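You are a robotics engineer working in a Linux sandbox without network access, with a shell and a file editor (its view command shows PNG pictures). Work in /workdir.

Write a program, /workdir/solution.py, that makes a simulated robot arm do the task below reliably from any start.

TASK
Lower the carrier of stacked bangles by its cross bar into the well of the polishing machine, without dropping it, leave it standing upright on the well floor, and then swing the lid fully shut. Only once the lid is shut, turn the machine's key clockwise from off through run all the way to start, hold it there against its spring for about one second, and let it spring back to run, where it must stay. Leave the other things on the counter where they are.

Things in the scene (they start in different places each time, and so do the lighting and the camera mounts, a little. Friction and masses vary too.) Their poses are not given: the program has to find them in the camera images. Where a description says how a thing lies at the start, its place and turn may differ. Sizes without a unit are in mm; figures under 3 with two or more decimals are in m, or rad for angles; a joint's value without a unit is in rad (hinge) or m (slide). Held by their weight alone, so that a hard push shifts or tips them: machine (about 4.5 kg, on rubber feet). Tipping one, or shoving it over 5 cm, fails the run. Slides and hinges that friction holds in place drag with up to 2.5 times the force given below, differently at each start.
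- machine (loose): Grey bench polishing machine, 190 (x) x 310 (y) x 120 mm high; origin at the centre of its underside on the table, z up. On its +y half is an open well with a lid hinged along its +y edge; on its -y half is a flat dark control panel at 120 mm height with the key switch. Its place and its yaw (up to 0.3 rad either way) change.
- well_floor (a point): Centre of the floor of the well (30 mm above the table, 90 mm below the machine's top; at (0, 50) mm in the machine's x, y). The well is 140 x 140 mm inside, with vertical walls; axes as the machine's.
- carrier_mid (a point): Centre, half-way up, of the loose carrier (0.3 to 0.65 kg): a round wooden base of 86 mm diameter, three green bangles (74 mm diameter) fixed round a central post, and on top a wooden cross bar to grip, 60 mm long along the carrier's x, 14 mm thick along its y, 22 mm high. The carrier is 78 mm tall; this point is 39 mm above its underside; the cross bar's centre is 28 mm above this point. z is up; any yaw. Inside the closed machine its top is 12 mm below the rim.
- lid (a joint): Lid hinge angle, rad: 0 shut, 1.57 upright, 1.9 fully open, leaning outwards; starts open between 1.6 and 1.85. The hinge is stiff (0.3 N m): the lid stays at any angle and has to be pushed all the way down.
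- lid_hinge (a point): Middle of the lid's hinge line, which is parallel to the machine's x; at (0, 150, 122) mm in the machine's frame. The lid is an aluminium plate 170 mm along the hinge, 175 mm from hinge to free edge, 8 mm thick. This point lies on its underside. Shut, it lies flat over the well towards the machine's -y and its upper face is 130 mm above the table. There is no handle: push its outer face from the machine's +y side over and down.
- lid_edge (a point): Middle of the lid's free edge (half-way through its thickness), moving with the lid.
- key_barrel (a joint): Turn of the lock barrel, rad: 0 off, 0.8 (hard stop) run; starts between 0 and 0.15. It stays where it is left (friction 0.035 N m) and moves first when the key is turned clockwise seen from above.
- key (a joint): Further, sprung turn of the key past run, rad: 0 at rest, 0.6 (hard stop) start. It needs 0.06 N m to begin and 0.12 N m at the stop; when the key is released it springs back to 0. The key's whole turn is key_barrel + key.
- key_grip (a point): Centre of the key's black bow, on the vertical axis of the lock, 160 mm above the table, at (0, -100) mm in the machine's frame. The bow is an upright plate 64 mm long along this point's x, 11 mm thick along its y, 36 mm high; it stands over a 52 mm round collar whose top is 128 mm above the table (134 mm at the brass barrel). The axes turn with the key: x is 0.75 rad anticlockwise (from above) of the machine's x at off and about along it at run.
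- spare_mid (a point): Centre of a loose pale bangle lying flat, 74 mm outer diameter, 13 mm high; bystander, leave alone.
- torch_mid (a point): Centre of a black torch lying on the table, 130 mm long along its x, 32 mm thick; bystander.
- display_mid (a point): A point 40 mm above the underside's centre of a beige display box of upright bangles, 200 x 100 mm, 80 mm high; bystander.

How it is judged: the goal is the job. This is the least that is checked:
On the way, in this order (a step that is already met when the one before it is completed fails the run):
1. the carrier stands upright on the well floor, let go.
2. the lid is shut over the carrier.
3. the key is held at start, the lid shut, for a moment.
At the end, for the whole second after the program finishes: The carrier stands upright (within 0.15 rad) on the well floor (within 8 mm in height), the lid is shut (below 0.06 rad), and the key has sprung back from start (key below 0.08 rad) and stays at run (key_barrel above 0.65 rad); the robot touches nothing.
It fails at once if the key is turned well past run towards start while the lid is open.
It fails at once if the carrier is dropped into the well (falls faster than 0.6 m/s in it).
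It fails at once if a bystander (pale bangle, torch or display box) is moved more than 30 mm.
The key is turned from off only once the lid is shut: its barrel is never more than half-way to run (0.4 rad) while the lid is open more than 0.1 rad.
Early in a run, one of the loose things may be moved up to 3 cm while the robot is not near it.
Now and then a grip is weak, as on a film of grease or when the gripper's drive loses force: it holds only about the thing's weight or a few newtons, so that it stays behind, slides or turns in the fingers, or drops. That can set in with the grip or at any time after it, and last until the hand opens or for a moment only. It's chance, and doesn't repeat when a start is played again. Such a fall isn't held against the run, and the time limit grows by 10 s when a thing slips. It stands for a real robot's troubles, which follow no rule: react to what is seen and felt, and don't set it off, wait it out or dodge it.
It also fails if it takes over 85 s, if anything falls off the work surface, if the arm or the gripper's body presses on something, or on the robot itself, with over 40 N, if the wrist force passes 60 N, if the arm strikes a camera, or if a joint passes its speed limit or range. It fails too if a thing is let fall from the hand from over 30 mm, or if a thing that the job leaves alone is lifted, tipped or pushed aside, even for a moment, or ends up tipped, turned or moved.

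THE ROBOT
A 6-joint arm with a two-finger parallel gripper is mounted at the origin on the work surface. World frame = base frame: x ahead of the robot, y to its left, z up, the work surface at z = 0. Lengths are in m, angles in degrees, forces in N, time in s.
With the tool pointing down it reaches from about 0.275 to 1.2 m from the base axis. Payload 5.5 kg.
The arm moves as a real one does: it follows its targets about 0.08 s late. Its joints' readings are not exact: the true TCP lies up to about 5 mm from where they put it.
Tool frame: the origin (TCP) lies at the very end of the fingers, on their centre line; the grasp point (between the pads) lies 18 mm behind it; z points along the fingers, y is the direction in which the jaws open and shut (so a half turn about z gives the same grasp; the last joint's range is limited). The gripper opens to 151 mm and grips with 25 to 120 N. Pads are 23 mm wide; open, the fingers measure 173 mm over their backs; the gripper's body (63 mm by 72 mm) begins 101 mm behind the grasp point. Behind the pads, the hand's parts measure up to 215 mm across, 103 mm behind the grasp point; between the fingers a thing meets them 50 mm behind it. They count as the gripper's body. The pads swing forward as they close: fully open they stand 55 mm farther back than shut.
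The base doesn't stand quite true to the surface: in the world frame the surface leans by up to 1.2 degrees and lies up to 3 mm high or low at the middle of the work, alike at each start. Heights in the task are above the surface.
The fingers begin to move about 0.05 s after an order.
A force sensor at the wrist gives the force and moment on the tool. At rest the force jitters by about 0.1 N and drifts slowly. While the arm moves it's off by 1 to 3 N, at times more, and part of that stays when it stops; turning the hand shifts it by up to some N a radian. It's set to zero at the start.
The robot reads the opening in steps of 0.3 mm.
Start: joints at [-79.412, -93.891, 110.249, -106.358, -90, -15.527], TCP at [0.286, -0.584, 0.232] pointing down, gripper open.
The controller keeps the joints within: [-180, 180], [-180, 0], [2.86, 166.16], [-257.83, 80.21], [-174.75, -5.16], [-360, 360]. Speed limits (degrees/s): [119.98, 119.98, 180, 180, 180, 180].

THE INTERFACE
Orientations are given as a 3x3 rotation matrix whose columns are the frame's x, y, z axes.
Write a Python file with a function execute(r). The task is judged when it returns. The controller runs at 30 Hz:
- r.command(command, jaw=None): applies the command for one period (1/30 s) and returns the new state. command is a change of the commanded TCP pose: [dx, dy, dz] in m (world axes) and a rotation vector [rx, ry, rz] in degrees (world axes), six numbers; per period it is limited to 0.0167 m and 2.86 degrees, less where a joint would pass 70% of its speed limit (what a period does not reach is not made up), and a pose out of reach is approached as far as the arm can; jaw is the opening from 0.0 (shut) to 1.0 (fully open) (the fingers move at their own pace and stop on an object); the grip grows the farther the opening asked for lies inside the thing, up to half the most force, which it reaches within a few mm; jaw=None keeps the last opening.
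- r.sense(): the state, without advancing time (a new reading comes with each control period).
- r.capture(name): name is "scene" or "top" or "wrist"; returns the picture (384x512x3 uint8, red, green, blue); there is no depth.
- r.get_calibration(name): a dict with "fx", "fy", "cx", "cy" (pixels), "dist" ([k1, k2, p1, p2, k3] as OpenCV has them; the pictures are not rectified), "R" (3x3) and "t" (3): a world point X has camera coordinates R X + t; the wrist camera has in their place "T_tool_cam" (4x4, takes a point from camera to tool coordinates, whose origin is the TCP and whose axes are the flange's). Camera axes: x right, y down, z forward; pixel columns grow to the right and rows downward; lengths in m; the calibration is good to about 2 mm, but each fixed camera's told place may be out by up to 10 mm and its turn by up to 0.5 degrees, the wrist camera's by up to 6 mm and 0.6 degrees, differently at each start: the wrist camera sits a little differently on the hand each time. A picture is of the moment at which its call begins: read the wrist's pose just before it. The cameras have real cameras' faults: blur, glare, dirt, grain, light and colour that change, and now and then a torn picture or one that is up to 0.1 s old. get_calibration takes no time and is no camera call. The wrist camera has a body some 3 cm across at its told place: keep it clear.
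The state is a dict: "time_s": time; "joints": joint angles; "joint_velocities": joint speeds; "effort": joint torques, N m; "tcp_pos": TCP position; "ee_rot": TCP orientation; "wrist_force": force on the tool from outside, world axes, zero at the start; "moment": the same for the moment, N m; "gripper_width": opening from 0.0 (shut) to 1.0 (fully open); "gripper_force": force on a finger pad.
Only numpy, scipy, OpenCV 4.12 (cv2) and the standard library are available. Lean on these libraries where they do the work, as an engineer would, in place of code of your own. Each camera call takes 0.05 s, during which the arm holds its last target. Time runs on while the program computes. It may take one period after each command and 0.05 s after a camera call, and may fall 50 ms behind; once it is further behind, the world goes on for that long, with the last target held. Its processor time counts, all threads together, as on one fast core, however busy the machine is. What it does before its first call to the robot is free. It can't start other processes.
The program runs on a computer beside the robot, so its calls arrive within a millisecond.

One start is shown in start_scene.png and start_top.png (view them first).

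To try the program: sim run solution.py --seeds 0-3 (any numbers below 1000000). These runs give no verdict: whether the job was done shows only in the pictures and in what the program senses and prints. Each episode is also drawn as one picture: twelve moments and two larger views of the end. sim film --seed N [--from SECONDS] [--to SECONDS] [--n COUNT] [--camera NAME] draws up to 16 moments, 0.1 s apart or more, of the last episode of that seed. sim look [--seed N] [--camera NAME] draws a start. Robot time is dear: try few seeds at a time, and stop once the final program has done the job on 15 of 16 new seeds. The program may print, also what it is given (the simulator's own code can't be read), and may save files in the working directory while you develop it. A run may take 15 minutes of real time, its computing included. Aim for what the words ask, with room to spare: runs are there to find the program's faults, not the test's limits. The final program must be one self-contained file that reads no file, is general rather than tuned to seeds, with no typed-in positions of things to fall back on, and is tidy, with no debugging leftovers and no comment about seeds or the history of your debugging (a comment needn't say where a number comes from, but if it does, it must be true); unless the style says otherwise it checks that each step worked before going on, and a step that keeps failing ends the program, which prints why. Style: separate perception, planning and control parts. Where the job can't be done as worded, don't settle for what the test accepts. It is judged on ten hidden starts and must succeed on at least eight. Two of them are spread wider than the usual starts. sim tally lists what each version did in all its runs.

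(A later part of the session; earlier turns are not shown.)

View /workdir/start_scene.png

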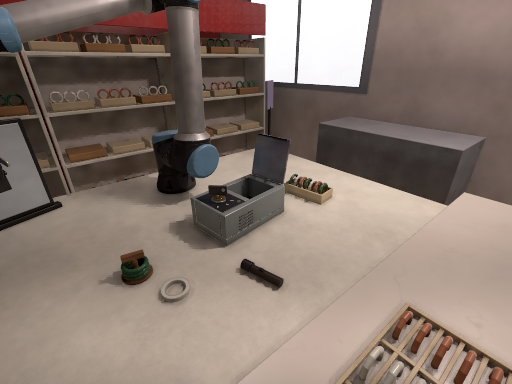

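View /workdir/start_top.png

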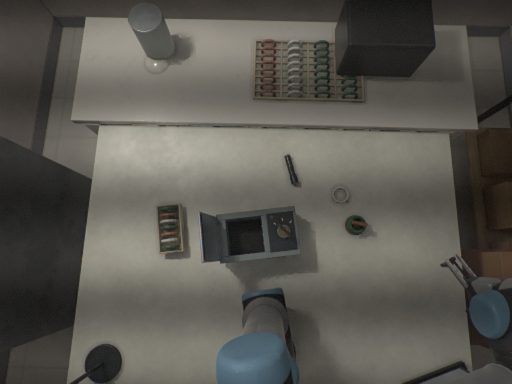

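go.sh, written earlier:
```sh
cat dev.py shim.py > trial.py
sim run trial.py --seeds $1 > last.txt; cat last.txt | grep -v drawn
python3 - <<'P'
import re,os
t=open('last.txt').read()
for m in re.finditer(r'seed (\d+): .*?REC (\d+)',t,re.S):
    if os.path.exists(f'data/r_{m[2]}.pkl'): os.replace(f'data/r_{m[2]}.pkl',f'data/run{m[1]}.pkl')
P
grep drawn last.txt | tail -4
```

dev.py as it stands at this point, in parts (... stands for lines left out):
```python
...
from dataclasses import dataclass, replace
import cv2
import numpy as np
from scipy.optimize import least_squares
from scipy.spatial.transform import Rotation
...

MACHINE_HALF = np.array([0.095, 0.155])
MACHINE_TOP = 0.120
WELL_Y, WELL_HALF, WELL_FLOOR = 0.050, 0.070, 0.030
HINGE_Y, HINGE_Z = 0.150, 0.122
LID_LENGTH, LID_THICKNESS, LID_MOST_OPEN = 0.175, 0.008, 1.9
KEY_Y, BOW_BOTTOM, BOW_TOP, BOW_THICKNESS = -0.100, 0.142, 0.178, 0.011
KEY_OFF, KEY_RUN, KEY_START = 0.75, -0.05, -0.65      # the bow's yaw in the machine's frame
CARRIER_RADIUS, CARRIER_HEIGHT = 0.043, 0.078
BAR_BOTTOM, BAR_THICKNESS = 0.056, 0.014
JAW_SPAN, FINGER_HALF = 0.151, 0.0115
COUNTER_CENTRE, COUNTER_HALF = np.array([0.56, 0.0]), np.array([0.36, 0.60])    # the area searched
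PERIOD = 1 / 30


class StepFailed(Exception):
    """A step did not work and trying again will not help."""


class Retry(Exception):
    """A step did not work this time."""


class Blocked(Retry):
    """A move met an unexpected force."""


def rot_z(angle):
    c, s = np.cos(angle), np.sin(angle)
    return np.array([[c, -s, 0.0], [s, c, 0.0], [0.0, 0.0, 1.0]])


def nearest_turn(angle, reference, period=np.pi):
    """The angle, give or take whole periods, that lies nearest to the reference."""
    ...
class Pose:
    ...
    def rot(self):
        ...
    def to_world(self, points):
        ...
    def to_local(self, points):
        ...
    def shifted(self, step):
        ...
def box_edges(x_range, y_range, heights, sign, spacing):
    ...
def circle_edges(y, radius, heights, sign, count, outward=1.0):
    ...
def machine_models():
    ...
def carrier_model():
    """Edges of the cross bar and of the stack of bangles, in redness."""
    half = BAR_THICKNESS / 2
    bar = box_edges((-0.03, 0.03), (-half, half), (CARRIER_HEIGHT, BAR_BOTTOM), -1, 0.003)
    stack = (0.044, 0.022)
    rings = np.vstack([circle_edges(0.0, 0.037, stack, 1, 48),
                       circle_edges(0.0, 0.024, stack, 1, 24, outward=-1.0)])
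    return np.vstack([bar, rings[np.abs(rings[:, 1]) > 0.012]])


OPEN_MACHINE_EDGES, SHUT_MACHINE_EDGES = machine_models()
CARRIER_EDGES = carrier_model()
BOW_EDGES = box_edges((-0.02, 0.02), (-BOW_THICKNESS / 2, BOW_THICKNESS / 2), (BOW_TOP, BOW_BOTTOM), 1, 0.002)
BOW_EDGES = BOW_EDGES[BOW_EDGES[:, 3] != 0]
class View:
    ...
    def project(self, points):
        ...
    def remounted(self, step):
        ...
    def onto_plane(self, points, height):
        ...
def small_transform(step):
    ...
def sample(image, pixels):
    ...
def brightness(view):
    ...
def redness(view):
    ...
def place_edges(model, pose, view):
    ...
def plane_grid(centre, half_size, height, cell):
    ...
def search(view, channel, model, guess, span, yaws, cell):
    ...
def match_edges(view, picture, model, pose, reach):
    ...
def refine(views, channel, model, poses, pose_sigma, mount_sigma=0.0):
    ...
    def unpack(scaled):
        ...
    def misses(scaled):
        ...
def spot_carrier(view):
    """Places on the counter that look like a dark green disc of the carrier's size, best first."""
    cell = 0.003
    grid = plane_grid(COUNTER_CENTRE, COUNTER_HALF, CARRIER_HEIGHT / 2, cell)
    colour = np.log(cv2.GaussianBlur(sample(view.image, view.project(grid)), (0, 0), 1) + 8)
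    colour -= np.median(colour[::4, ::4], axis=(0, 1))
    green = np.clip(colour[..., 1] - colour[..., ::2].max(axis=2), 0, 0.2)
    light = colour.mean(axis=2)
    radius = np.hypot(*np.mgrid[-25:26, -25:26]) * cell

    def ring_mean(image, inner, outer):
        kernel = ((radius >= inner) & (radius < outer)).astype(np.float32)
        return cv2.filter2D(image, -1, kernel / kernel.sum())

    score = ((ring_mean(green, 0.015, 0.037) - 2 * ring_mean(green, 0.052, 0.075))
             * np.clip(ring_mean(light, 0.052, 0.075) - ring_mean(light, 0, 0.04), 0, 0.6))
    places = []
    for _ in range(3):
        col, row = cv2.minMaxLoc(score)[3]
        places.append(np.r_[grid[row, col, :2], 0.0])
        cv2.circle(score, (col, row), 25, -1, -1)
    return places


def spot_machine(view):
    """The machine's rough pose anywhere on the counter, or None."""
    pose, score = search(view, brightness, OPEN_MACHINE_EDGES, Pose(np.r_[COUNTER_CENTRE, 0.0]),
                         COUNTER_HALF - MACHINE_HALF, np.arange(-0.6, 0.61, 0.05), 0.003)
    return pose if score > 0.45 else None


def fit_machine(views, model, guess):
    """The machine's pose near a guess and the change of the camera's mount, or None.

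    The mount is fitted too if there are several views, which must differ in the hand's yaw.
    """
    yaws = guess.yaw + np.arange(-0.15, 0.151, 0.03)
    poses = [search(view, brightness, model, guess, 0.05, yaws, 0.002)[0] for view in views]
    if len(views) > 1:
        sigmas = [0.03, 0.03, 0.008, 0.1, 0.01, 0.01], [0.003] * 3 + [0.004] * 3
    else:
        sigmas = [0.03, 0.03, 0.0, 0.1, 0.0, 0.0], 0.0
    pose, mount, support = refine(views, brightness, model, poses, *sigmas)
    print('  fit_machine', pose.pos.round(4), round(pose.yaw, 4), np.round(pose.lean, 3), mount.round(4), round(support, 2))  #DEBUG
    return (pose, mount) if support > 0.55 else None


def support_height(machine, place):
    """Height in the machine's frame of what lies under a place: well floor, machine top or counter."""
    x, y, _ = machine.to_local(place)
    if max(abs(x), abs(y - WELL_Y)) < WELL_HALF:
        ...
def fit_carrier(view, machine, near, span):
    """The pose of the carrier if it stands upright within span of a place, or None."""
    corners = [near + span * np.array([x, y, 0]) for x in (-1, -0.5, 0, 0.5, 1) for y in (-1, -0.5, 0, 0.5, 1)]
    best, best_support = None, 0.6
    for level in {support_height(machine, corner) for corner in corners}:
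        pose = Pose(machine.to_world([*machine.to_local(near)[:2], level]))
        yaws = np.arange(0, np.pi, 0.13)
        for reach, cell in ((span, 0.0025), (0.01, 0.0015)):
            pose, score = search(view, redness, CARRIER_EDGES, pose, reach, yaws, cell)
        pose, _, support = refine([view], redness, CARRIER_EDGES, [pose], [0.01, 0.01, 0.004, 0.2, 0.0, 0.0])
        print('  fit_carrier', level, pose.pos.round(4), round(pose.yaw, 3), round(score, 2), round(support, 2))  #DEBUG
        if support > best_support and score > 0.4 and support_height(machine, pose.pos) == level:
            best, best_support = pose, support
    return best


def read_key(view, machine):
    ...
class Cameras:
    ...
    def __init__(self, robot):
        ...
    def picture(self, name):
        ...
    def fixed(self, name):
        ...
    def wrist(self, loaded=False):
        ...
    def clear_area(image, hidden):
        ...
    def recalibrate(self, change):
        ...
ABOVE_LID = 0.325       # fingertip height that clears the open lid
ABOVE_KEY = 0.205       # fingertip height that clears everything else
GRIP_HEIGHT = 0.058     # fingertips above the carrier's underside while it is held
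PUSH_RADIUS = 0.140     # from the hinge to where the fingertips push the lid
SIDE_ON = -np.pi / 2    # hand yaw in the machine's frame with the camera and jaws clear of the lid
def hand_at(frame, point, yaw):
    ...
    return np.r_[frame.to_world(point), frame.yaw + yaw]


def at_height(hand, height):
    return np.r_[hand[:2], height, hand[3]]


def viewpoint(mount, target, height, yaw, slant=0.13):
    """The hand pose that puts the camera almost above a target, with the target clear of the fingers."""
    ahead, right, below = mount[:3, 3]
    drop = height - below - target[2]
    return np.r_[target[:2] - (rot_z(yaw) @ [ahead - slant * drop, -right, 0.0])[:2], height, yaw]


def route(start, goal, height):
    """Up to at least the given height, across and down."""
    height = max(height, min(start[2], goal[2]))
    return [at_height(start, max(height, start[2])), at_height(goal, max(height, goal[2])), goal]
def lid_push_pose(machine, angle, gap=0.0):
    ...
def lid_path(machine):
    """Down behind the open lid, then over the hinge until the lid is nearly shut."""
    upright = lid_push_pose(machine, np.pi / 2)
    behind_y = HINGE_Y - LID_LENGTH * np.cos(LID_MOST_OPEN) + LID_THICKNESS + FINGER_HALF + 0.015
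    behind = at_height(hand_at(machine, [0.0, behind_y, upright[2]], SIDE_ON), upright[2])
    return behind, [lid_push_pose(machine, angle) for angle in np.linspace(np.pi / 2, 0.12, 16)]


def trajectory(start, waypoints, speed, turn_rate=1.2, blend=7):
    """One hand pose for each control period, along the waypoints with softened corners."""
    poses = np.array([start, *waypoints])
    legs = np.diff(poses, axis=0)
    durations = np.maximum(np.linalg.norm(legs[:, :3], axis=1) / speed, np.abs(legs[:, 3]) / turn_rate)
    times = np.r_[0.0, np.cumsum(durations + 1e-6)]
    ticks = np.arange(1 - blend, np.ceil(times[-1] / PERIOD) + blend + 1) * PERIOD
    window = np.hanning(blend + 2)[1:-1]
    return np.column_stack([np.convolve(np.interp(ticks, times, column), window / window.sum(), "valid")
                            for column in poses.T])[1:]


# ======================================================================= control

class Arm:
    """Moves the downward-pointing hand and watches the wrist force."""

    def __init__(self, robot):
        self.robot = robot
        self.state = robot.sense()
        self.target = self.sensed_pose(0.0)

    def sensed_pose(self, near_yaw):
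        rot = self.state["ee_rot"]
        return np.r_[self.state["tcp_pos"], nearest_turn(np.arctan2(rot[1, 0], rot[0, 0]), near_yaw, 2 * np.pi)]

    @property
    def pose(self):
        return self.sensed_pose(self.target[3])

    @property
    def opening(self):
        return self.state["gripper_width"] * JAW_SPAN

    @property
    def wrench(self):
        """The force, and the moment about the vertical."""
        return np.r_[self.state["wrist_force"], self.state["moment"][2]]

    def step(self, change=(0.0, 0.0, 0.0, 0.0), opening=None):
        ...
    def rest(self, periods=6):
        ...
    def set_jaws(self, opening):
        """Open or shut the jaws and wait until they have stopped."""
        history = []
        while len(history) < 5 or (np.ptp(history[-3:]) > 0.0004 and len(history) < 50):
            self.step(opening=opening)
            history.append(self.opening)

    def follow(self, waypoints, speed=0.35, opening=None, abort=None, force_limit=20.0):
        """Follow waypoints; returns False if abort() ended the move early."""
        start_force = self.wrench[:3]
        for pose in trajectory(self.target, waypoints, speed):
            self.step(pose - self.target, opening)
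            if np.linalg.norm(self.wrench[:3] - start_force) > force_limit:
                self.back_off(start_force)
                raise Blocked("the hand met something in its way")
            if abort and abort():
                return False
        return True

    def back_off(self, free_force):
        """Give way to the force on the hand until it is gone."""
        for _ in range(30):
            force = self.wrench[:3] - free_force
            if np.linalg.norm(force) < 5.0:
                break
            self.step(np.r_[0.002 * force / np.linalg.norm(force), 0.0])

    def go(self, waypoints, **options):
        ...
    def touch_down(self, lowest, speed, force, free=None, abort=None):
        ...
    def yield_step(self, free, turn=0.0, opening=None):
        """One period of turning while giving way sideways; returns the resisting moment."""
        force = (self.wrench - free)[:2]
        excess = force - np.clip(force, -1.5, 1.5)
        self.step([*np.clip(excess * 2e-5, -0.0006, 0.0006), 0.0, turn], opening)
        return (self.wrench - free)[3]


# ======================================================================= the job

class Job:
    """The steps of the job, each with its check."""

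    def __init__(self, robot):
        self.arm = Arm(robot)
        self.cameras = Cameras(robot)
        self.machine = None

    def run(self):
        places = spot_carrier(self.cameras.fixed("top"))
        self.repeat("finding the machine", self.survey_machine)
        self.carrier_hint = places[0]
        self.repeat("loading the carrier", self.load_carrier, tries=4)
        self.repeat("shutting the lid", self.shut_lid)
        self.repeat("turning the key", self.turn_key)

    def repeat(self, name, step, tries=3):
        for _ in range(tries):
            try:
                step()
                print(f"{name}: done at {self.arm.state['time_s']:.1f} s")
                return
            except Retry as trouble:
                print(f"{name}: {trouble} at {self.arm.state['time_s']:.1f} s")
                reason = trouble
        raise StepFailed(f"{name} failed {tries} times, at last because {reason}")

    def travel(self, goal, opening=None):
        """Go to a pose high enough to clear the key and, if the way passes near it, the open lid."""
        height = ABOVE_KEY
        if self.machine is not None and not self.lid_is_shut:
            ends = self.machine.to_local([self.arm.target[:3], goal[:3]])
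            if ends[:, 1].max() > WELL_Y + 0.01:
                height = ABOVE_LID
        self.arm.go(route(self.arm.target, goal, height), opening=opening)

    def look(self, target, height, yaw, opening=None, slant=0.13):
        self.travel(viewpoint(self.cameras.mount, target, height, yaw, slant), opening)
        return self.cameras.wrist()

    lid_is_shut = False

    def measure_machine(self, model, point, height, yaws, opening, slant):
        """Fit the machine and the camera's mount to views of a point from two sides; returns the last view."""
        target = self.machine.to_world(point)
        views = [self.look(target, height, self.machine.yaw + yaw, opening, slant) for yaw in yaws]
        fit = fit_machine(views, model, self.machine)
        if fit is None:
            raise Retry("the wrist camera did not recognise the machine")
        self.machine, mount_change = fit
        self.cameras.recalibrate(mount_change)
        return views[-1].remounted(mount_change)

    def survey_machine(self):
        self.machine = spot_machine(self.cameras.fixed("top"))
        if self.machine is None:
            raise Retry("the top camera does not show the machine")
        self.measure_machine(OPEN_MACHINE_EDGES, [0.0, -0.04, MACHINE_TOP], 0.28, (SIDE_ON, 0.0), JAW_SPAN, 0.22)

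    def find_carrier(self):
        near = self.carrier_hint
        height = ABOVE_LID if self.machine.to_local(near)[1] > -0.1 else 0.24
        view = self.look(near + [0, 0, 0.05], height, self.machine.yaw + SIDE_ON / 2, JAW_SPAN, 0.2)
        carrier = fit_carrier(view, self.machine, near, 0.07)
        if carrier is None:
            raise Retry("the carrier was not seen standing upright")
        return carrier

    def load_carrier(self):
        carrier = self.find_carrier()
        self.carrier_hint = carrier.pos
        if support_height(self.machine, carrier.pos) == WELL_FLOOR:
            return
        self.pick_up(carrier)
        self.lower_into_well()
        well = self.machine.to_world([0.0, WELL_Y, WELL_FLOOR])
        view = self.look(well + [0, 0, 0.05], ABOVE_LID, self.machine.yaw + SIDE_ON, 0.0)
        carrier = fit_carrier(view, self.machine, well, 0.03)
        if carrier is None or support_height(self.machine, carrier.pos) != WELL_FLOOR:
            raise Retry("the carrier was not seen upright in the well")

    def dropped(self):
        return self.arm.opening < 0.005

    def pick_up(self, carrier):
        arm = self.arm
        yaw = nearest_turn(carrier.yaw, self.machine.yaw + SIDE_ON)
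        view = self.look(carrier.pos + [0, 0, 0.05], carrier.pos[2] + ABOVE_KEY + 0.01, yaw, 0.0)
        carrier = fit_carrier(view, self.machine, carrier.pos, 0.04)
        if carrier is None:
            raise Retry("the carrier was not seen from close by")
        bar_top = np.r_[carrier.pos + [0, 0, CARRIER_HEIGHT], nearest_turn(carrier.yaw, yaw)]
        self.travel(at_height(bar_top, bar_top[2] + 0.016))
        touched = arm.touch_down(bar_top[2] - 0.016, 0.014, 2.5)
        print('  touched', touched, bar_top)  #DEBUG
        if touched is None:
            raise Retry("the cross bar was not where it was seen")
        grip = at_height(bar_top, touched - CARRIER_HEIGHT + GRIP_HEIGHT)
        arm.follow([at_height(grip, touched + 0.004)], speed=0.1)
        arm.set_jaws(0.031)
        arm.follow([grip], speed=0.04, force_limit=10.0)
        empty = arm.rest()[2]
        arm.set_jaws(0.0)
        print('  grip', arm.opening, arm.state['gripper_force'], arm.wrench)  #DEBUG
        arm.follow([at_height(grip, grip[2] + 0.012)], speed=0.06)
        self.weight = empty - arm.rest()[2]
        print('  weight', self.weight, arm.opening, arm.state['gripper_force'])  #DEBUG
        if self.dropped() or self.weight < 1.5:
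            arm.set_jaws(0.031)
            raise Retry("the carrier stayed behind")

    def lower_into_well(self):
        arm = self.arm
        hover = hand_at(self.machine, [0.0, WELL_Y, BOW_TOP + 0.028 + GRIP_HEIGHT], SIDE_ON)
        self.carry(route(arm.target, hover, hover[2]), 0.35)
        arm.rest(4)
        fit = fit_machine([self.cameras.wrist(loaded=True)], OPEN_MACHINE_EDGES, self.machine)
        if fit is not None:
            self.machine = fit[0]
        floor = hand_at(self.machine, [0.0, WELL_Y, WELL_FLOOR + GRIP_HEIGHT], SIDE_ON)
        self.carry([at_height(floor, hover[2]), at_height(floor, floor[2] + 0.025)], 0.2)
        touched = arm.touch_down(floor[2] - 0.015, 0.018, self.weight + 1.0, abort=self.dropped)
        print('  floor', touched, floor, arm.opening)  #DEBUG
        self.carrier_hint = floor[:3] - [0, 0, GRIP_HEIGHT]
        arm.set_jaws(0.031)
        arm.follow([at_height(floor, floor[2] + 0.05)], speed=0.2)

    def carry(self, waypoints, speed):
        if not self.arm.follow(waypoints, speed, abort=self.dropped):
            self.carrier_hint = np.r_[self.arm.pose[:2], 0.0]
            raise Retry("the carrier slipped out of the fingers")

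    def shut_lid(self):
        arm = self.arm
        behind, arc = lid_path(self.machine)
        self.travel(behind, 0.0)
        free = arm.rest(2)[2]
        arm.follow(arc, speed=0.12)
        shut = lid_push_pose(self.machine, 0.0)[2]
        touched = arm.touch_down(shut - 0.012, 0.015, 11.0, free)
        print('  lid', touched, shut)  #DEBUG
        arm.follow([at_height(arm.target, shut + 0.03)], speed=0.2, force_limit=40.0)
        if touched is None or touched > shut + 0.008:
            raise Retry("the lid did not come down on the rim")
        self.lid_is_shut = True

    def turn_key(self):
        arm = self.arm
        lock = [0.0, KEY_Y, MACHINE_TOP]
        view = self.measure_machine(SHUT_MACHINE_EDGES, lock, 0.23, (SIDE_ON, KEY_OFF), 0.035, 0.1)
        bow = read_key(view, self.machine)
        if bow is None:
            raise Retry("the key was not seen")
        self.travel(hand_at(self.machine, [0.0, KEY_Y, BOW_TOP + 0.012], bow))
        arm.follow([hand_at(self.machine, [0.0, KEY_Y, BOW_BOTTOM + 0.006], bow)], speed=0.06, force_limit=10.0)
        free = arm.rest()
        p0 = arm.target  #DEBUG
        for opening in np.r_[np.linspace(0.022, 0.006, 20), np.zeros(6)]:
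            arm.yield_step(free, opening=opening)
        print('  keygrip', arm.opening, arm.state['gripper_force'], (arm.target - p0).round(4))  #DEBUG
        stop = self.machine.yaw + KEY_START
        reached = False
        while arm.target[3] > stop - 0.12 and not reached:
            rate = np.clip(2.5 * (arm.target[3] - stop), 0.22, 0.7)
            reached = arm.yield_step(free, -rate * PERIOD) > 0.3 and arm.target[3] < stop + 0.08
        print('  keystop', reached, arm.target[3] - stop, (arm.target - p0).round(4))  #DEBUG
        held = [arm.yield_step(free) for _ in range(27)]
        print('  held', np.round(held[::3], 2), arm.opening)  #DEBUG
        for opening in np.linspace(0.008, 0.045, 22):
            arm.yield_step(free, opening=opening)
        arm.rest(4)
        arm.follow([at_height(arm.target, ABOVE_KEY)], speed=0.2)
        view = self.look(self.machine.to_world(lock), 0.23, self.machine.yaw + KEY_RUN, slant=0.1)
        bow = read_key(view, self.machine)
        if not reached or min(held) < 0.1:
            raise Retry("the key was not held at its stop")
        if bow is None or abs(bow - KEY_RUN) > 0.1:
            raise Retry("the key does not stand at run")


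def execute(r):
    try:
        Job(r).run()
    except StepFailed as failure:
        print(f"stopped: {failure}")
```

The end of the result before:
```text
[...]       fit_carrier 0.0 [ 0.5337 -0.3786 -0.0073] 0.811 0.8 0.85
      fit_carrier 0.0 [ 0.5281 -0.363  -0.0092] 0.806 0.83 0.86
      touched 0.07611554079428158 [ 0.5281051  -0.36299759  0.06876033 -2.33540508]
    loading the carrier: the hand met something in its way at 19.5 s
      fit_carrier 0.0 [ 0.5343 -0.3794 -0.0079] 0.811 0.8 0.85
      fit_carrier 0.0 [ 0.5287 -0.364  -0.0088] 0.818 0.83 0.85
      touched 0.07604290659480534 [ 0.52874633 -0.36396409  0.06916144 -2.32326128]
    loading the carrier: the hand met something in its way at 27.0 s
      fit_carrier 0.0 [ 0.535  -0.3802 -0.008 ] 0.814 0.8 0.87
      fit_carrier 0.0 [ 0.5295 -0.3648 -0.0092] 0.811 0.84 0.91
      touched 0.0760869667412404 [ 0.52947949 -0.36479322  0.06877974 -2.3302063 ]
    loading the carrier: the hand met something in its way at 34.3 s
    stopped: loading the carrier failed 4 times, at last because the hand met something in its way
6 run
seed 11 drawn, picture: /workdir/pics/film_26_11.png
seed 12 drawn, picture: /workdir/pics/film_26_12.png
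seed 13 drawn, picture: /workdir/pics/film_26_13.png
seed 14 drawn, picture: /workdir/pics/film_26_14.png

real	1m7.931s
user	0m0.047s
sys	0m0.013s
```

```bash
cd /workdir; cat > t3.py <<'E'
from dev import *
import pickle,sys
np.set_printoptions(precision=4,suppress=True,linewidth=200)
out=[]
for k in sys.argv[1:]:
    log,ims=pickle.load(open(f'data/run{k}.pkl','rb'))
    V=[View(i[2].astype('f4'),i[3],i[4],i[5].astype('f4')) for i in ims]
    g=spot_machine(V[1]);p,_,s=refine([V[1]],brightness,OPEN_MACHINE_EDGES,[g],[.03,.03,0,.1,0,0]);print(k,'top',p.pos,p.yaw)
    row=[]
    for v in V[2:4]:
        p0=search(v,brightness,OPEN_MACHINE_EDGES,g,.05,g.yaw+np.arange(-.15,.151,.03),.002)[0]
        p,m,s=refine([v],brightness,OPEN_MACHINE_EDGES,[p0],[.03,.03,.02,.1,.03,.03]);print('   ',p.to_world([0,-.04,.12]),round(p.yaw,4),np.array(p.lean),s)
        row.append(v.image[...,::-1])
    out.append(np.hstack(row+[V[5].image[...,::-1]]))
cv2.imwrite('m.png',np.vstack(out).astype('u1'))
E
python3 t3.py 8 9 11 12; python3 t3.py 10 13 14
```

View /workdir/m.png

```text
8 top [0.53   0.0478 0.    ] 0.173059017788622
    [0.5316 0.0153 0.1161] 0.1746 [0.0332 0.0142] 0.9766081871345029
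    [0.5283 0.0112 0.1167] 0.1709 [-0.0078  0.0175] 0.9842105263157894
9 top [0.5201 0.0862 0.    ] 0.16246071042289884
    [0.5099 0.0394 0.1157] 0.1714 [0.0146 0.015 ] 0.9842105263157894
    [0.5136 0.0367 0.1163] 0.1658 [0.0041 0.0031] 0.9837837837837838
11 top [0.5726 0.0587 0.    ] -0.275765318056689
    [0.5674 0.0263 0.113 ] -0.2759 [ 0.0358 -0.0021] 0.9824561403508771
    [0.5612 0.0162 0.1136] -0.2804 [-0.0116  0.0142] 0.9842105263157894
12 top [0.5647 0.0504 0.    ] -0.19794601854428295
    [0.5548 0.0027 0.1169] -0.1912 [0.0002 0.0042] 0.9894736842105263
    [0.5535 0.0041 0.118 ] -0.1939 [0.0024 0.0038] 0.9894736842105263
10 top [ 0.4633 -0.009   0.    ] -0.21326704619260844
    [ 0.4579 -0.0466  0.1132] -0.2024 [ 0.0268 -0.0094] 0.9709302325581395
    [ 0.4335 -0.0352  0.1135] -0.2067 [0.0075 0.013 ] 0.967032967032967
13 top [0.5059 0.0107 0.    ] -0.14354540799566298
    [ 0.4838 -0.0351  0.1175] -0.1406 [0.0019 0.0171] 0.9789473684210527
    [ 0.5017 -0.0608  0.1185] -0.142 [-0.0044 -0.0047] 0.9631578947368421
14 top [0.6376 0.1326 0.    ] 0.223953645857991
    [0.6447 0.0855 0.1143] 0.2189 [-0.0019  0.006 ] 0.9947368421052631
    [0.6278 0.0851 0.1152] 0.2145 [0.0007 0.0038] 0.9836956521739131
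```

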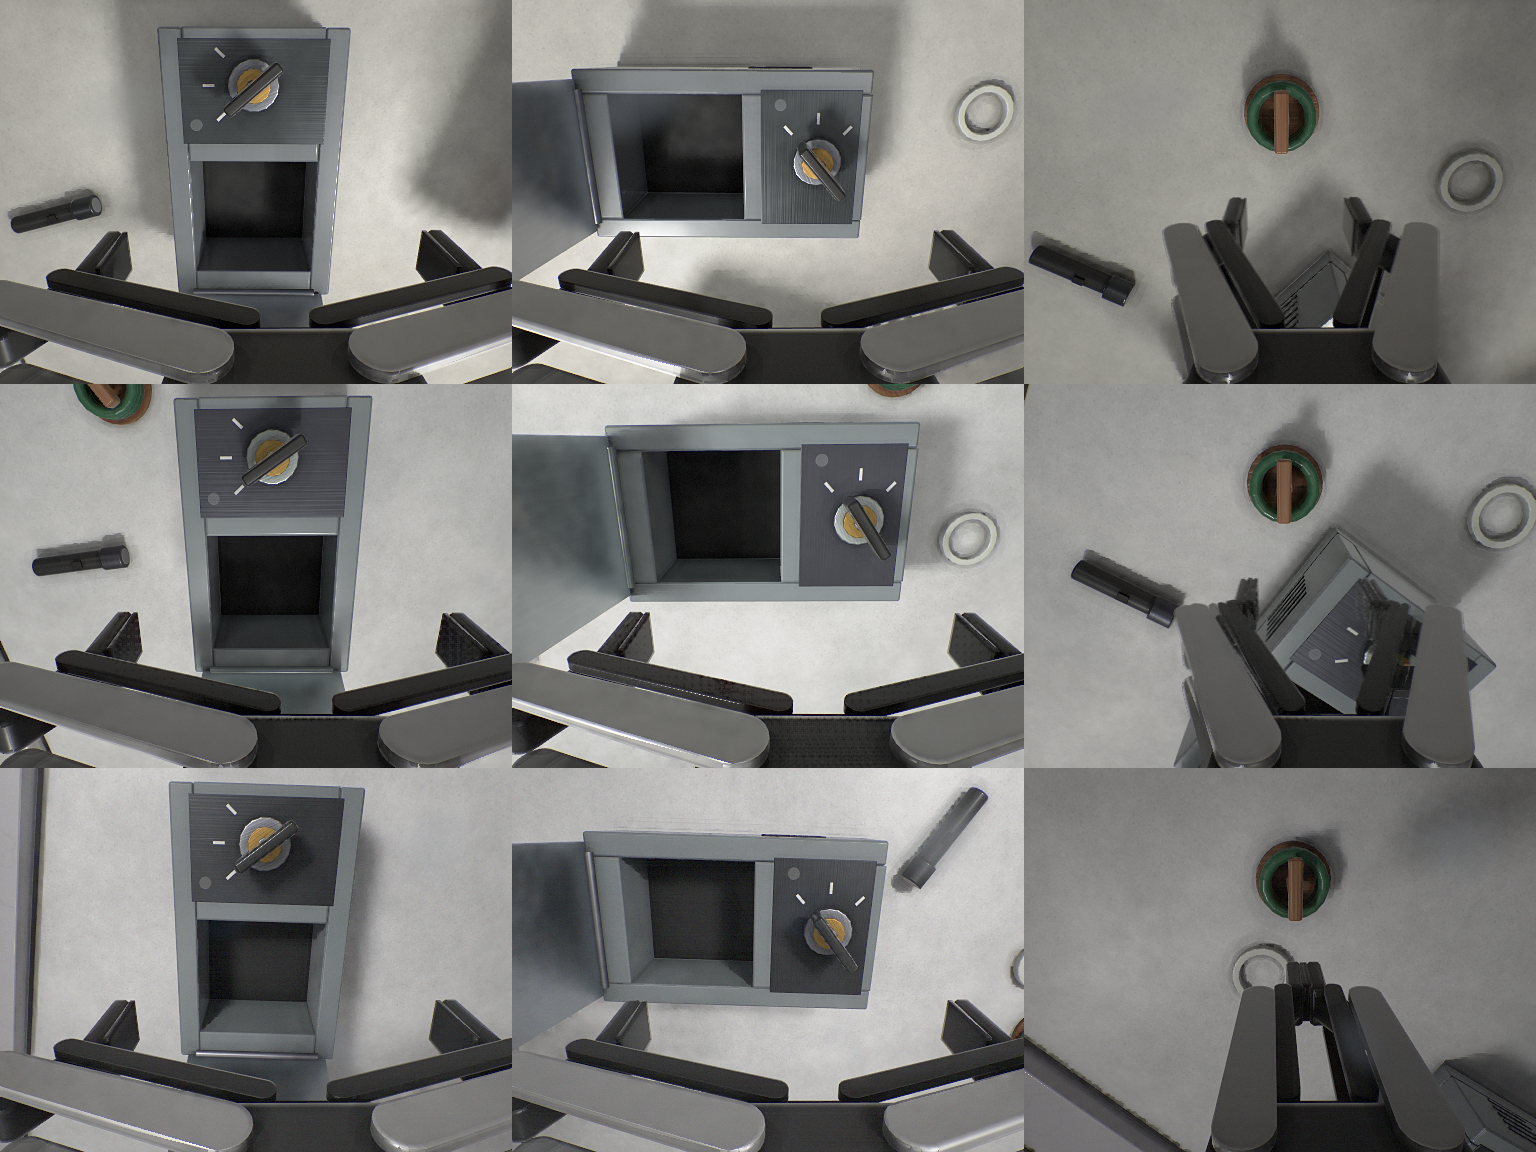

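```bash
cd /workdir; for s in 10 13 14; do sim film --seed $s --from 0 --to 7.5 --n 16 --camera scene; done
```

```text
picture: /workdir/pics/part_0_10.png
picture: /workdir/pics/part_1_13.png
picture: /workdir/pics/part_2_14.png
```

```bash
cd /workdir; python3 -c "
import cv2,numpy as np
o=[]
for f in ('0_10','1_13','2_14'):
    a=cv2.imread(f'pics/part_{f}.png');h,w=a.shape[0]//4,a.shape[1]//4;print(a.shape)
    T=[a[i//4*h:(i//4+1)*h,i%4*w:(i%4+1)*w][int(.35*h):int(.85*h),int(.15*w):int(.7*w)] for i in range(16)]
    D=[np.clip(cv2.absdiff(T[i],T[i-1]).astype(int)*4,0,255).astype('u1') for i in range(1,16)]
    D=[cv2.putText(d.copy(),f'{(i+1)*.5}',(2,14),0,.5,(0,255,255)) for i,d in enumerate(D)]+[T[0]]
    o+=[np.hstack(D[:8]),np.hstack(D[8:])]
cv2.imwrite('m.png',np.vstack(o))"
```

View /workdir/m.png

```text
(900, 1200, 3)
(900, 1200, 3)
(900, 1200, 3)
```

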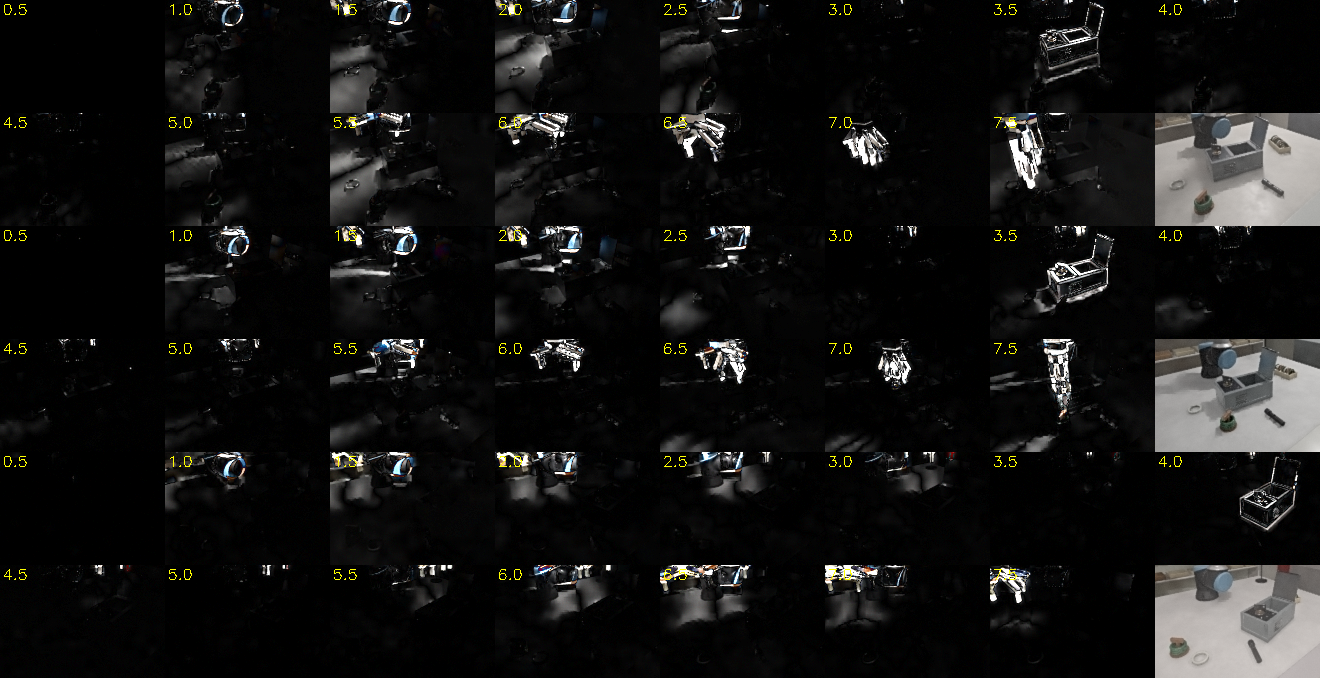

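```bash
cd /workdir; python3 - <<'E'
s=open('dev.py').read()
def R(a,b):
    global s
    assert a in s,a
    s=s.replace(a,b)
R("circle_edges(0.0, 0.037,","circle_edges(0.0, 0.0365,")
R("score > 0.4 and","score > 0.5 and")
R('''class Blocked(Retry):
    """A move met an unexpected force."""


''','')
R("raise Blocked(","raise Retry(")
R('''    radius = np.hypot(*np.mgrid''','''    radius = np.hypot(*np.mgrid''')
R('''    places = []
''','''    score[np.hypot(grid[..., 0], grid[..., 1]) < NEAREST_REACH] = -1
    places = []
''')
R("PERIOD = 1 / 30\n","NEAREST_REACH = 0.30\nPERIOD = 1 / 30\n")
R('''def fit_machine(views, model, guess):
    """The machine's pose near a guess and the change of the camera's mount, or None.

    The mount is fitted too if there are several views, which must differ in the hand's yaw.
    """
    yaws = guess.yaw + np.arange(-0.15, 0.151, 0.03)
    poses = [search(view, brightness, model, guess, 0.05, yaws, 0.002)[0] for view in views]
    if len(views) > 1:
        sigmas = [0.03, 0.03, 0.008, 0.1, 0.01, 0.01], [0.003] * 3 + [0.004] * 3
    else:
        sigmas = [0.03, 0.03, 0.0, 0.1, 0.0, 0.0], 0.0
    pose, mount, support = refine(views, brightness, model, poses, *sigmas)
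    print('  fit_machine', pose.pos.round(4), round(pose.yaw, 4), np.round(pose.lean, 3), mount.round(4), round(support, 2))  #DEBUG
    return (pose, mount) if support > 0.55 else None
''','''def fit_machine(view, model, guess):
    """The machine's pose near a guess, at the guess's height, or None."""
    pose, score = search(view, brightness, model, guess, 0.06, guess.yaw + np.arange(-0.21, 0.22, 0.03), 0.002)
    pose, _, support = refine([view], brightness, model, [pose], [0.03, 0.03, 0.0, 0.1, 0.0, 0.0])
    print('  fit_machine', pose.pos.round(4), round(pose.yaw, 4), round(score, 2), round(support, 2))  #DEBUG
    return pose if support > 0.5 else None


def fit_machine_and_mount(sightings, model):
    """The machine's pose and the change of the wrist camera's mount, or None.

    sightings are (view, pose) pairs of the machine standing still, from different hand yaws.
    """
    views, poses = zip(*sightings)
    pose, mount, support = refine(views, brightness, model, poses,
                                  [0.03, 0.03, 0.008, 0.1, 0.003, 0.003], [0.003] * 3 + [0.003] * 3)
    print('  fit_mount', pose.pos.round(4), round(pose.yaw, 4), np.round(pose.lean, 3), mount.round(4), round(support, 2))  #DEBUG
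    return (pose, mount) if support > 0.55 and np.linalg.norm(mount[:3]) < 0.014 else None


def same_place(a, b):
    return np.linalg.norm(a.pos - b.pos) < 0.0015 and abs(a.yaw - b.yaw) < 0.012
''')
R('''def viewpoint(mount, target, height, yaw, slant=0.13):
    """The hand pose that puts the camera almost above a target, with the target clear of the fingers."""
    ahead, right, below = mount[:3, 3]
    drop = height - below - target[2]
    return np.r_[target[:2] - (rot_z(yaw) @ [ahead - slant * drop, -right, 0.0])[:2], height, yaw]
''','''def viewpoints(mount, target, height, yaw, slant):
    """Hand poses that put the camera almost above a target, with the target clear of the fingers.

    The later ones stand aside, which takes the target out from behind dirt or glare.
    """
    ahead, right, below = mount[:3, 3]
    back = ahead - slant * (height - below - target[2])
    return [np.r_[target[:2] - (rot_z(yaw) @ [back, aside - right, 0.0])[:2], height, yaw]
            for aside in (0.0, 0.06, -0.06)]
''')
R("def trajectory(start, waypoints, speed, turn_rate=1.2, blend=7):","def trajectory(start, waypoints, speed, blend):")
R("/ turn_rate)","/ TURN_RATE)")
R("SIDE_ON = ","TURN_RATE = 1.2\nGRIP_OPENING = 0.031    # narrow enough for a carrier that stands against the machine\nSIDE_ON = ")
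R("speed=0.35, opening=None, abort=None, force_limit=20.0","speed=0.35, blend=7, opening=None, abort=None, force_limit=20.0")
R("trajectory(self.target, waypoints, speed)","trajectory(self.target, waypoints, speed, blend)")
R('''    @property
    def wrench(self):''','''    @property
    def holding(self):
        return 0.005 < self.opening < 0.020

    @property
    def wrench(self):''')
s=s[:s.index("# ======================================================================= the job")]
s+='''# ======================================================================= the job

class Job:
    """The steps of the job, each with its check."""

    def __init__(self, robot):
        self.arm = Arm(robot)
        self.cameras = Cameras(robot)
        self.home = self.arm.target
        self.machine = None
        self.carrier_places = []    # where the carrier may be, the likeliest first
        self.weight = None          # of the carrier, while it is held
        self.lid_is_shut = False

    def run(self):
        self.repeat("finding the machine", self.survey)
        self.repeat("loading the carrier", self.load_carrier, tries=5)
        self.repeat("shutting the lid", self.shut_lid)
        self.repeat("turning the key", self.turn_key)

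    def repeat(self, name, step, tries=3):
        for _ in range(tries):
            try:
                step()
                print(f"{self.arm.state['time_s']:.1f} s, {name}: done")
                return
            except Retry as trouble:
                reason = str(trouble)
                print(f"{self.arm.state['time_s']:.1f} s, {name}: {reason}")
                self.arm.rise(ABOVE_KEY)
        raise StepFailed(f"{name} failed {tries} times, the last time because {reason}")

    # ---- getting about and looking

    def travel(self, goal, opening=None):
        """Go to a pose, clearing the key and, if the way leads near it, the open lid."""
        height = ABOVE_KEY
        if self.machine is not None and not self.lid_is_shut:
            if self.machine.to_local([self.arm.target[:3], goal[:3]])[:, 1].max() > WELL_Y + 0.01:
                height = ABOVE_LID
        self.arm.go(route(self.arm.target, goal, height), opening=opening)

    def look(self, read, target, height, yaw, opening=None, slant=0.13):
        """What read(view) makes of a target from the first viewpoint that shows it, or None."""
        for hand in viewpoints(self.cameras.mount, target, height, yaw, slant):
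            self.travel(hand, opening)
            result = read(self.cameras.wrist())
            if result is not None:
                return result
        return None

    def overview(self):
        """The top camera's view, with the arm out of its way."""
        if np.any(self.arm.target != self.home):
            self.travel(self.home)
        return self.cameras.fixed("top")

    def sight_machine(self, model, target, height, yaw, opening, slant):
        def read(view):
            pose = fit_machine(view, model, self.machine)
            return None if pose is None else (view, pose)

        sighting = self.look(read, target, height, yaw, opening, slant)
        if sighting is None:
            raise Retry("the wrist camera does not show the machine")
        return sighting

    def calibrate(self, sightings, model):
        fit = fit_machine_and_mount(sightings, model)
        if fit is None:
            raise Retry("the views of the machine disagree")
        self.machine, change = fit
        self.cameras.recalibrate(change)

    def survey(self):
        """Find the machine and calibrate the wrist camera on it, from two sides in turn."""
        view = self.overview()
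        self.carrier_places = spot_carrier(view)
        self.machine = spot_machine(view) or spot_machine(self.cameras.fixed("scene"))
        if self.machine is None:
            raise Retry("the fixed cameras do not show the machine")
        target = self.machine.to_world([0.0, -0.04, MACHINE_TOP])
        sightings = []
        for yaw in self.machine.yaw + np.array([SIDE_ON, 0.0] * 3):
            sightings.append(self.sight_machine(OPEN_MACHINE_EDGES, target, 0.28, yaw, JAW_SPAN, 0.22))
            # Seeing it twice in one place from one side shows that it was not moved in between.
            if len(sightings) > 2 and same_place(sightings[-1][1], sightings[-3][1]):
                return self.calibrate(sightings[-2:], OPEN_MACHINE_EDGES)
        raise Retry("the machine does not stand still")

    # ---- the carrier

    def see_carrier(self, near, span, height, yaw, opening=None):
        return self.look(lambda view: fit_carrier(view, self.machine, near, span),
                         near + [0.0, 0.0, 0.05], height, yaw, opening, 0.11)

    def in_well(self, carrier):
        return carrier is not None and support_height(self.machine, carrier.pos) == WELL_FLOOR

    def load_carrier(self):
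        if self.weight is None or not self.arm.holding:
            carrier = self.find_carrier()
            if self.in_well(carrier):
                return
            self.pick_up(carrier)
        self.carry_to_well()
        floor = self.machine.to_world([0.0, WELL_Y, WELL_FLOOR])
        self.set_down(hand_at(self.machine, [0.0, WELL_Y, WELL_FLOOR + GRIP_HEIGHT], SIDE_ON))
        if not self.in_well(self.see_carrier(floor, 0.03, ABOVE_LID, self.machine.yaw + SIDE_ON)):
            raise Retry("the carrier is not seen upright in the well")

    def find_carrier(self):
        self.weight = None
        if not self.carrier_places:
            self.carrier_places = spot_carrier(self.overview())
        while self.carrier_places:
            place = self.carrier_places.pop(0)
            carrier = self.see_carrier(place, 0.07, ABOVE_LID, self.machine.yaw + SIDE_ON, 0.0)
            if carrier is not None:
                self.carrier_places = [carrier.pos]
                return carrier
        raise Retry("the carrier is not seen standing upright")

    def pick_up(self, carrier):
        """Feel for the cross bar's height, grip the bar, and lift a little to weigh the carrier."""
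        arm = self.arm
        yaw = nearest_turn(carrier.yaw, self.machine.yaw + SIDE_ON)
        carrier = self.see_carrier(carrier.pos, 0.04, carrier.pos[2] + ABOVE_KEY + 0.015, yaw)
        if carrier is None:
            raise Retry("the carrier is not seen from close by")
        bar_top = np.r_[carrier.pos + [0.0, 0.0, CARRIER_HEIGHT], nearest_turn(carrier.yaw, yaw)]
        self.travel(raised(bar_top, 0.018))
        touched = arm.touch_down(bar_top[2] - 0.016, 0.014, 2.5)
        print('  touched', touched, bar_top)  #DEBUG
        if touched is None:
            raise Retry("the cross bar is not where it was seen")
        self.grip = at_height(bar_top, touched - CARRIER_HEIGHT + GRIP_HEIGHT)
        arm.follow([at_height(bar_top, touched + 0.003)], speed=0.1, force_limit=np.inf)
        arm.set_jaws(GRIP_OPENING)
        arm.follow([self.grip], speed=0.025, force_limit=8.0)
        unloaded = arm.rest()[2]
        arm.set_jaws(0.0)
        self.firm_grip = arm.state["gripper_force"]
        print('  grip', arm.opening, arm.state['gripper_force'], arm.wrench)  #DEBUG
        if not arm.holding or self.firm_grip < 25.0:
            arm.set_jaws(GRIP_OPENING)
            raise Retry("the grip on the cross bar is not firm")
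        arm.follow([raised(self.grip, 0.012)], speed=0.06, force_limit=40.0)
        self.weight = max(unloaded - arm.rest()[2], 0.0)
        print('  weight', self.weight, arm.opening, arm.state['gripper_force'])  #DEBUG
        if self.weight < 1.5 or self.grip_is_failing():
            self.set_down(self.grip)
            raise Retry("the carrier slid in the fingers as it was lifted")

    def grip_is_failing(self):
        return self.arm.state["gripper_force"] < 0.85 * self.firm_grip

    def carry_to_well(self):
        """Over the key to above the well, where the machine's place is checked once more."""
        arm = self.arm

        def turn_back():
            return self.grip_is_failing() and np.linalg.norm((arm.target - self.grip)[:2]) < 0.02

        hover = hand_at(self.machine, [0.0, WELL_Y, BOW_TOP + 0.028 + GRIP_HEIGHT], SIDE_ON)
        arrived = arm.follow(route(arm.target, hover, hover[2]), speed=0.4, blend=13,
                             abort=lambda: not arm.holding or turn_back())
        if not arm.holding:
            self.carrier_places = [np.r_[arm.pose[:2], self.machine.pos[2]]]
            raise Retry("the carrier slipped out of the fingers")
        if not arrived:
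            self.set_down(self.grip)
            raise Retry("the grip weakened, so the carrier was put back")
        arm.rest(4)
        self.machine = fit_machine(self.cameras.wrist(loaded=True), OPEN_MACHINE_EDGES, self.machine) or self.machine

    def set_down(self, hand):
        """Lower the carrier until it stands, which it should with the hand at the given pose, and let go."""
        arm = self.arm
        self.carrier_places = [hand[:3] - [0.0, 0.0, GRIP_HEIGHT]]
        if arm.target[2] > hand[2] + 0.025:
            arm.follow([at_height(hand, arm.target[2]), raised(hand, 0.025)], speed=0.2, blend=11)
        touched = arm.touch_down(hand[2] - 0.015, 0.018, self.weight + 1.5, abort=lambda: not arm.holding)
        print('  floor', touched, hand, arm.opening)  #DEBUG
        if touched is None and arm.holding:
            raise Retry("nothing was felt under the carrier")
        arm.set_jaws(GRIP_OPENING)
        self.weight = None

    # ---- the lid

    def shut_lid(self):
        arm = self.arm
        behind, arc = lid_path(self.machine)
        self.travel(behind, 0.0)
        free = arm.rest(2)[2]
        arm.follow(arc, speed=0.12)
        shut = lid_push_pose(self.machine, 0.0)[2]
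        touched = arm.touch_down(shut - 0.014, 0.015, 11.0, free)
        print('  lid', touched, shut)  #DEBUG
        arm.rise(shut + 0.03)
        if touched is None or touched > shut + 0.008:
            raise Retry("the lid did not come down on the rim")
        self.lid_is_shut = True

    # ---- the key

    def see_key(self, yaw):
        """The bow's yaw in the machine's frame."""
        bow = self.look(lambda view: read_key(view, self.machine), self.machine.to_world(LOCK),
                        KEY_VIEW_HEIGHT, self.machine.yaw + yaw, slant=0.1)
        if bow is None:
            raise Retry("the key is not seen")
        return bow

    def turn_key(self):
        arm = self.arm
        lock = self.machine.to_world(LOCK)
        self.calibrate([self.sight_machine(SHUT_MACHINE_EDGES, lock, KEY_VIEW_HEIGHT, yaw, 0.035, 0.1)
                        for yaw in self.machine.yaw + np.array([SIDE_ON, KEY_OFF])], SHUT_MACHINE_EDGES)
        bow = self.see_key(KEY_OFF)
        self.travel(hand_at(self.machine, [0.0, KEY_Y, BOW_TOP + 0.014], bow))
        arm.follow([hand_at(self.machine, [0.0, KEY_Y, BOW_BOTTOM + 0.007], bow)], speed=0.04, force_limit=8.0)
        free = arm.rest()
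        p0 = arm.target  #DEBUG
        for opening in np.r_[np.linspace(0.022, 0.006, 20), np.zeros(6)]:
            arm.yield_step(free, opening=opening)
        print('  keygrip', arm.opening, arm.state['gripper_force'], (arm.target - p0).round(4))  #DEBUG
        held = arm.holding and self.hold_at_start(free)
        print('  keystop', held, arm.target[3] - self.machine.yaw, (arm.target - p0).round(4), arm.wrench - free)  #DEBUG
        # The jaws open slowly, so that the spring brings the key back without throwing the barrel past run.
        for opening in np.linspace(0.008, 0.048, 22):
            arm.yield_step(free, opening=opening)
        arm.rest(4)
        arm.rise(ABOVE_KEY)
        if not held:
            raise Retry("the key was not held against its stop")
        if abs(self.see_key(KEY_RUN) - KEY_RUN) > 0.1:
            raise Retry("the key does not stand at run")

    def hold_at_start(self, free):
        """Turn the gripped key until its stop is felt and keep it there; returns whether that worked."""
        arm = self.arm
        moment = 0.0
        while True:
            to_go = arm.target[3] - (self.machine.yaw + KEY_START)
            if moment > 0.3 and to_go < 0.08:
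                return min(arm.yield_step(free) for _ in range(round(0.9 / PERIOD))) > 0.15
            if to_go < -0.12 or moment > 1.2:
                return False
            moment = arm.yield_step(free, -np.clip(2.5 * to_go, 0.22, 0.7) * PERIOD)


def execute(r):
    try:
        Job(r).run()
    except StepFailed as failure:
        print(f"stopped: {failure}")
'''
R('''def viewpoints(''','''def raised(hand, rise):
    return at_height(hand, hand[2] + rise)


def viewpoints(''')
R("TURN_RATE = 1.2\n","TURN_RATE = 1.2\nKEY_VIEW_HEIGHT = 0.23\n")
R("KEY_OFF, KEY_RUN","LOCK = (0.0, KEY_Y, MACHINE_TOP)\nKEY_OFF, KEY_RUN")
R('''    def back_off(self''','''    def rise(self, height):
        """Go straight up to a height, unless the hand is above it already."""
        if self.target[2] < height:
            self.follow([at_height(self.target, height)], speed=0.2, force_limit=np.inf)

    def back_off(self''')
R("        self.weight = None          # of the carrier, while it is held\n","""        self.weight = None          # of the carrier, while it is held
        self.grip = None            # the hand's pose when it gripped the carrier
        self.firm_grip = None       # the pads' force then
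""")
open('dev.py','w').write(s)
E
time bash go.sh 10,13,14
```

```text
seed 10: ran (43.18 s, 1.07 s of it while the program computed)
  peaks (forces smoothed over 0.04 s; joint_speed as a share of its limit): {'wrist_N': 19.82, 'joint_speed': 0.43}
  printed:
    REC 29410
      fit_machine [ 0.4655 -0.0083  0.    ] -0.2034 0.94 0.88
      fit_machine [0.4429 0.0037 0.    ] -0.2053 0.89 0.81
      fit_machine [0.4519 0.0015 0.    ] -0.2045 0.83 0.94
      fit_machine [0.4429 0.0037 0.    ] -0.2055 0.89 0.79
      fit_mount [ 0.4461 -0.0014 -0.0072] -0.2052 [ 0.004 -0.   ] [ 0.0047  0.0006 -0.0006  0.015   0.0005 -0.    ] 0.97
    8.2 s, finding the machine: done
      fit_carrier 0.0 [ 0.6483 -0.2962 -0.0108] 2.126 0.81 0.91
      fit_carrier 0.0 [ 0.6482 -0.2939 -0.0102] 2.115 0.86 0.99
      touched 0.07541747395961296 [ 0.64817172 -0.29394564  0.06782519 -1.02680934]
      grip 0.00985505305039788 62.7459002935484 [-0.68399023  1.36868147  7.68737093  0.009949  ]
      weight 6.150859768805302 0.00985505305039788 61.45490400551353
      fit_machine [ 0.4473 -0.0022 -0.0072] -0.2051 0.46 0.99
      floor 0.08355650169949655 [ 0.45747374  0.04637689  0.08101988 -1.77587764] 0.00985505305039788
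      fit_carrier 0.03 [0.457  0.0432 0.0217] 1.367 0.83 0.94
    23.0 s, loading the carrier: done
      lid 0.12492056017813685 0.12289457310291352
    28.5 s, shutting the lid: done
      fit_machine [ 4.459e-01 -3.000e-04 -7.200e-03] -0.2014 0.91 0.97
      fit_machine [ 0.4454 -0.     -0.0072] -0.2046 0.84 0.95
      fit_mount [ 0.4456 -0.0005 -0.0073] -0.2037 [0.003 0.   ] [ 0.0014 -0.0004 -0.0002 -0.0009 -0.0023 -0.0007] 0.95
      key 0.704 0.96 [0.0032 0.0016 0.    ]
      keygrip 0.008558335543766579 59.416959285736084 [-0.0003  0.0002  0.      0.    ]
      keystop True -0.6841507903950305 [-5.0000e-04  1.4000e-03  0.0000e+00 -1.3886e+00] [1.28339111 1.29005156 3.7824394  0.56517057]
      key -0.049 0.98 [ 0.0032 -0.0006  0.    ]
    41.6 s, turning the key: done
seed 13: ran (44.08 s, 0.96 s of it while the program computed)
  peaks (forces smoothed over 0.04 s; joint_speed as a share of its limit): {'wrist_N': 18.37, 'joint_speed': 0.44}
  printed:
    REC 70938
      fit_machine [0.4893 0.0043 0.    ] -0.141 0.95 0.98
      fit_machine [ 0.5076 -0.0212  0.    ] -0.1423 0.95 0.96
      fit_machine [ 0.5036 -0.0163  0.    ] -0.14 0.95 0.98
      fit_machine [ 0.5076 -0.0212  0.    ] -0.1422 0.95 0.96
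      fit_mount [ 0.508  -0.017  -0.0016] -0.1419 [-0.001  0.002] [-0.0026 -0.0013 -0.0007 -0.0031 -0.0044 -0.0007] 0.97
    8.3 s, finding the machine: done
      fit_carrier 0.0 [ 0.6539 -0.1998 -0.0054] 2.067 0.84 0.98
      fit_carrier 0.0 [ 0.6543 -0.1991 -0.0048] 2.063 0.86 0.95
      touched 0.07451037562934024 [ 0.65431689 -0.19909133  0.07321144 -1.07864055]
      grip 0.00985505305039788 62.61120861629024 [-0.4176351   1.4765123   8.20664478 -0.01263631]
      weight 5.02897047795298 0.00985505305039788 61.39724718290381
      fit_machine [ 0.5081 -0.0177 -0.0016] -0.139 0.46 0.97
      floor 0.08370340074744101 [ 0.51520249  0.03188016  0.08628338 -1.70980009] 0.00985505305039788
      fit_carrier 0.03 [0.5148 0.0303 0.0272] 1.433 0.87 0.98
    23.5 s, loading the carrier: done
      lid 0.1250122079732996 0.12832181374033294
    29.6 s, shutting the lid: done
      fit_machine [ 0.5079 -0.0162 -0.0016] -0.142 0.92 0.97
      fit_machine [ 0.5077 -0.0152 -0.0016] -0.1404 0.82 0.96
      fit_mount [ 0.5074 -0.0157 -0.0026] -0.1417 [-0.001  0.004] [ 0.0004  0.0009  0.0002  0.0015 -0.0004 -0.0002] 0.96
      key 0.606 0.98 [0.0024 0.0016 0.    ]
      keygrip 0.008039648541114058 59.83808934688568 [-0.0003  0.0002  0.      0.    ]
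      keystop True -0.6857030001156262 [-5.0000e-04  1.2000e-03  0.0000e+00 -1.2917e+00] [0.38195699 1.46883157 4.74762975 0.61890987]
      key -0.048 0.96 [ 0.0031 -0.0003  0.    ]
    42.5 s, turning the key: done
seed 14: ran (45.15 s, 1.03 s of it while the program computed)
  peaks (forces smoothed over 0.04 s; joint_speed as a share of its limit): {'wrist_N': 17.17, 'joint_speed': 0.42}
  printed:
    REC 39176
      fit_machine [0.6363 0.1238 0.    ] 0.2189 0.95 0.9
      fit_machine [0.6202 0.1246 0.    ] 0.2168 0.95 0.93
      fit_machine [0.6217 0.1289 0.    ] 0.2181 0.95 0.99
      fit_machine [0.6202 0.1246 0.    ] 0.2171 0.95 0.92
      fit_mount [ 0.6228  0.1259 -0.0048] 0.2162 [0.002 0.001] [-0.0002 -0.0016 -0.0012  0.0052 -0.0007 -0.0002] 0.98
    8.8 s, finding the machine: done
      fit_carrier 0.0 [ 0.5374 -0.3689 -0.0055] 0.802 0.83 0.88
      fit_carrier 0.0 [ 0.5364 -0.3684 -0.0049] 0.812 0.84 0.91
      touched 0.0761008229112646 [ 0.53641785 -0.36842993  0.07314374 -2.3298892 ]
      grip 0.00985505305039788 62.61832191143185 [-5.56289882e-01  1.02999122e+00  7.63347262e+00  4.37658547e-03]
      weight 4.391307299193586 0.00985505305039788 61.333640386328625
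      fit_machine [ 0.6234  0.1252 -0.0048] 0.2181 0.46 1.0
      floor 0.08242448059711044 [ 0.61269874  0.17381361  0.08324885 -1.3526978 ] 0.00985505305039788
      fit_carrier 0.03 [0.6136 0.1728 0.0255] 1.787 0.89 0.96
    24.7 s, loading the carrier: done
      lid 0.12379592617901823 0.12519278796000857
    30.6 s, shutting the lid: done
      fit_machine [ 0.6223  0.1264 -0.0048] 0.2194 0.95 0.98
      fit_machine [ 0.6221  0.1269 -0.0048] 0.2182 0.85 0.96
      fit_mount [ 0.6221  0.1255 -0.0061] 0.2189 [-0.007  0.001] [-0.0004 -0.0003 -0.0003 -0.0016  0.0017  0.0006] 0.96
      key 0.674 0.96 [0.0032 0.0032 0.    ]
      keygrip 0.008298992042440318 59.72410976886749 [-0.0001  0.      0.      0.    ]
      keystop True -0.6789304848539011 [-4.000e-04  7.000e-04  0.000e+00 -1.353e+00] [-0.86073765  1.31505248  5.24331563  0.54376512]
      key -0.041 0.95 [0.0033 0.0003 0.    ]
    43.6 s, turning the key: done
3 run
seed 10 drawn, picture: /workdir/pics/film_29_10.png
seed 13 drawn, picture: /workdir/pics/film_29_13.png
seed 14 drawn, picture: /workdir/pics/film_29_14.png

real	0m42.970s
user	0m0.054s
sys	0m0.017s
```

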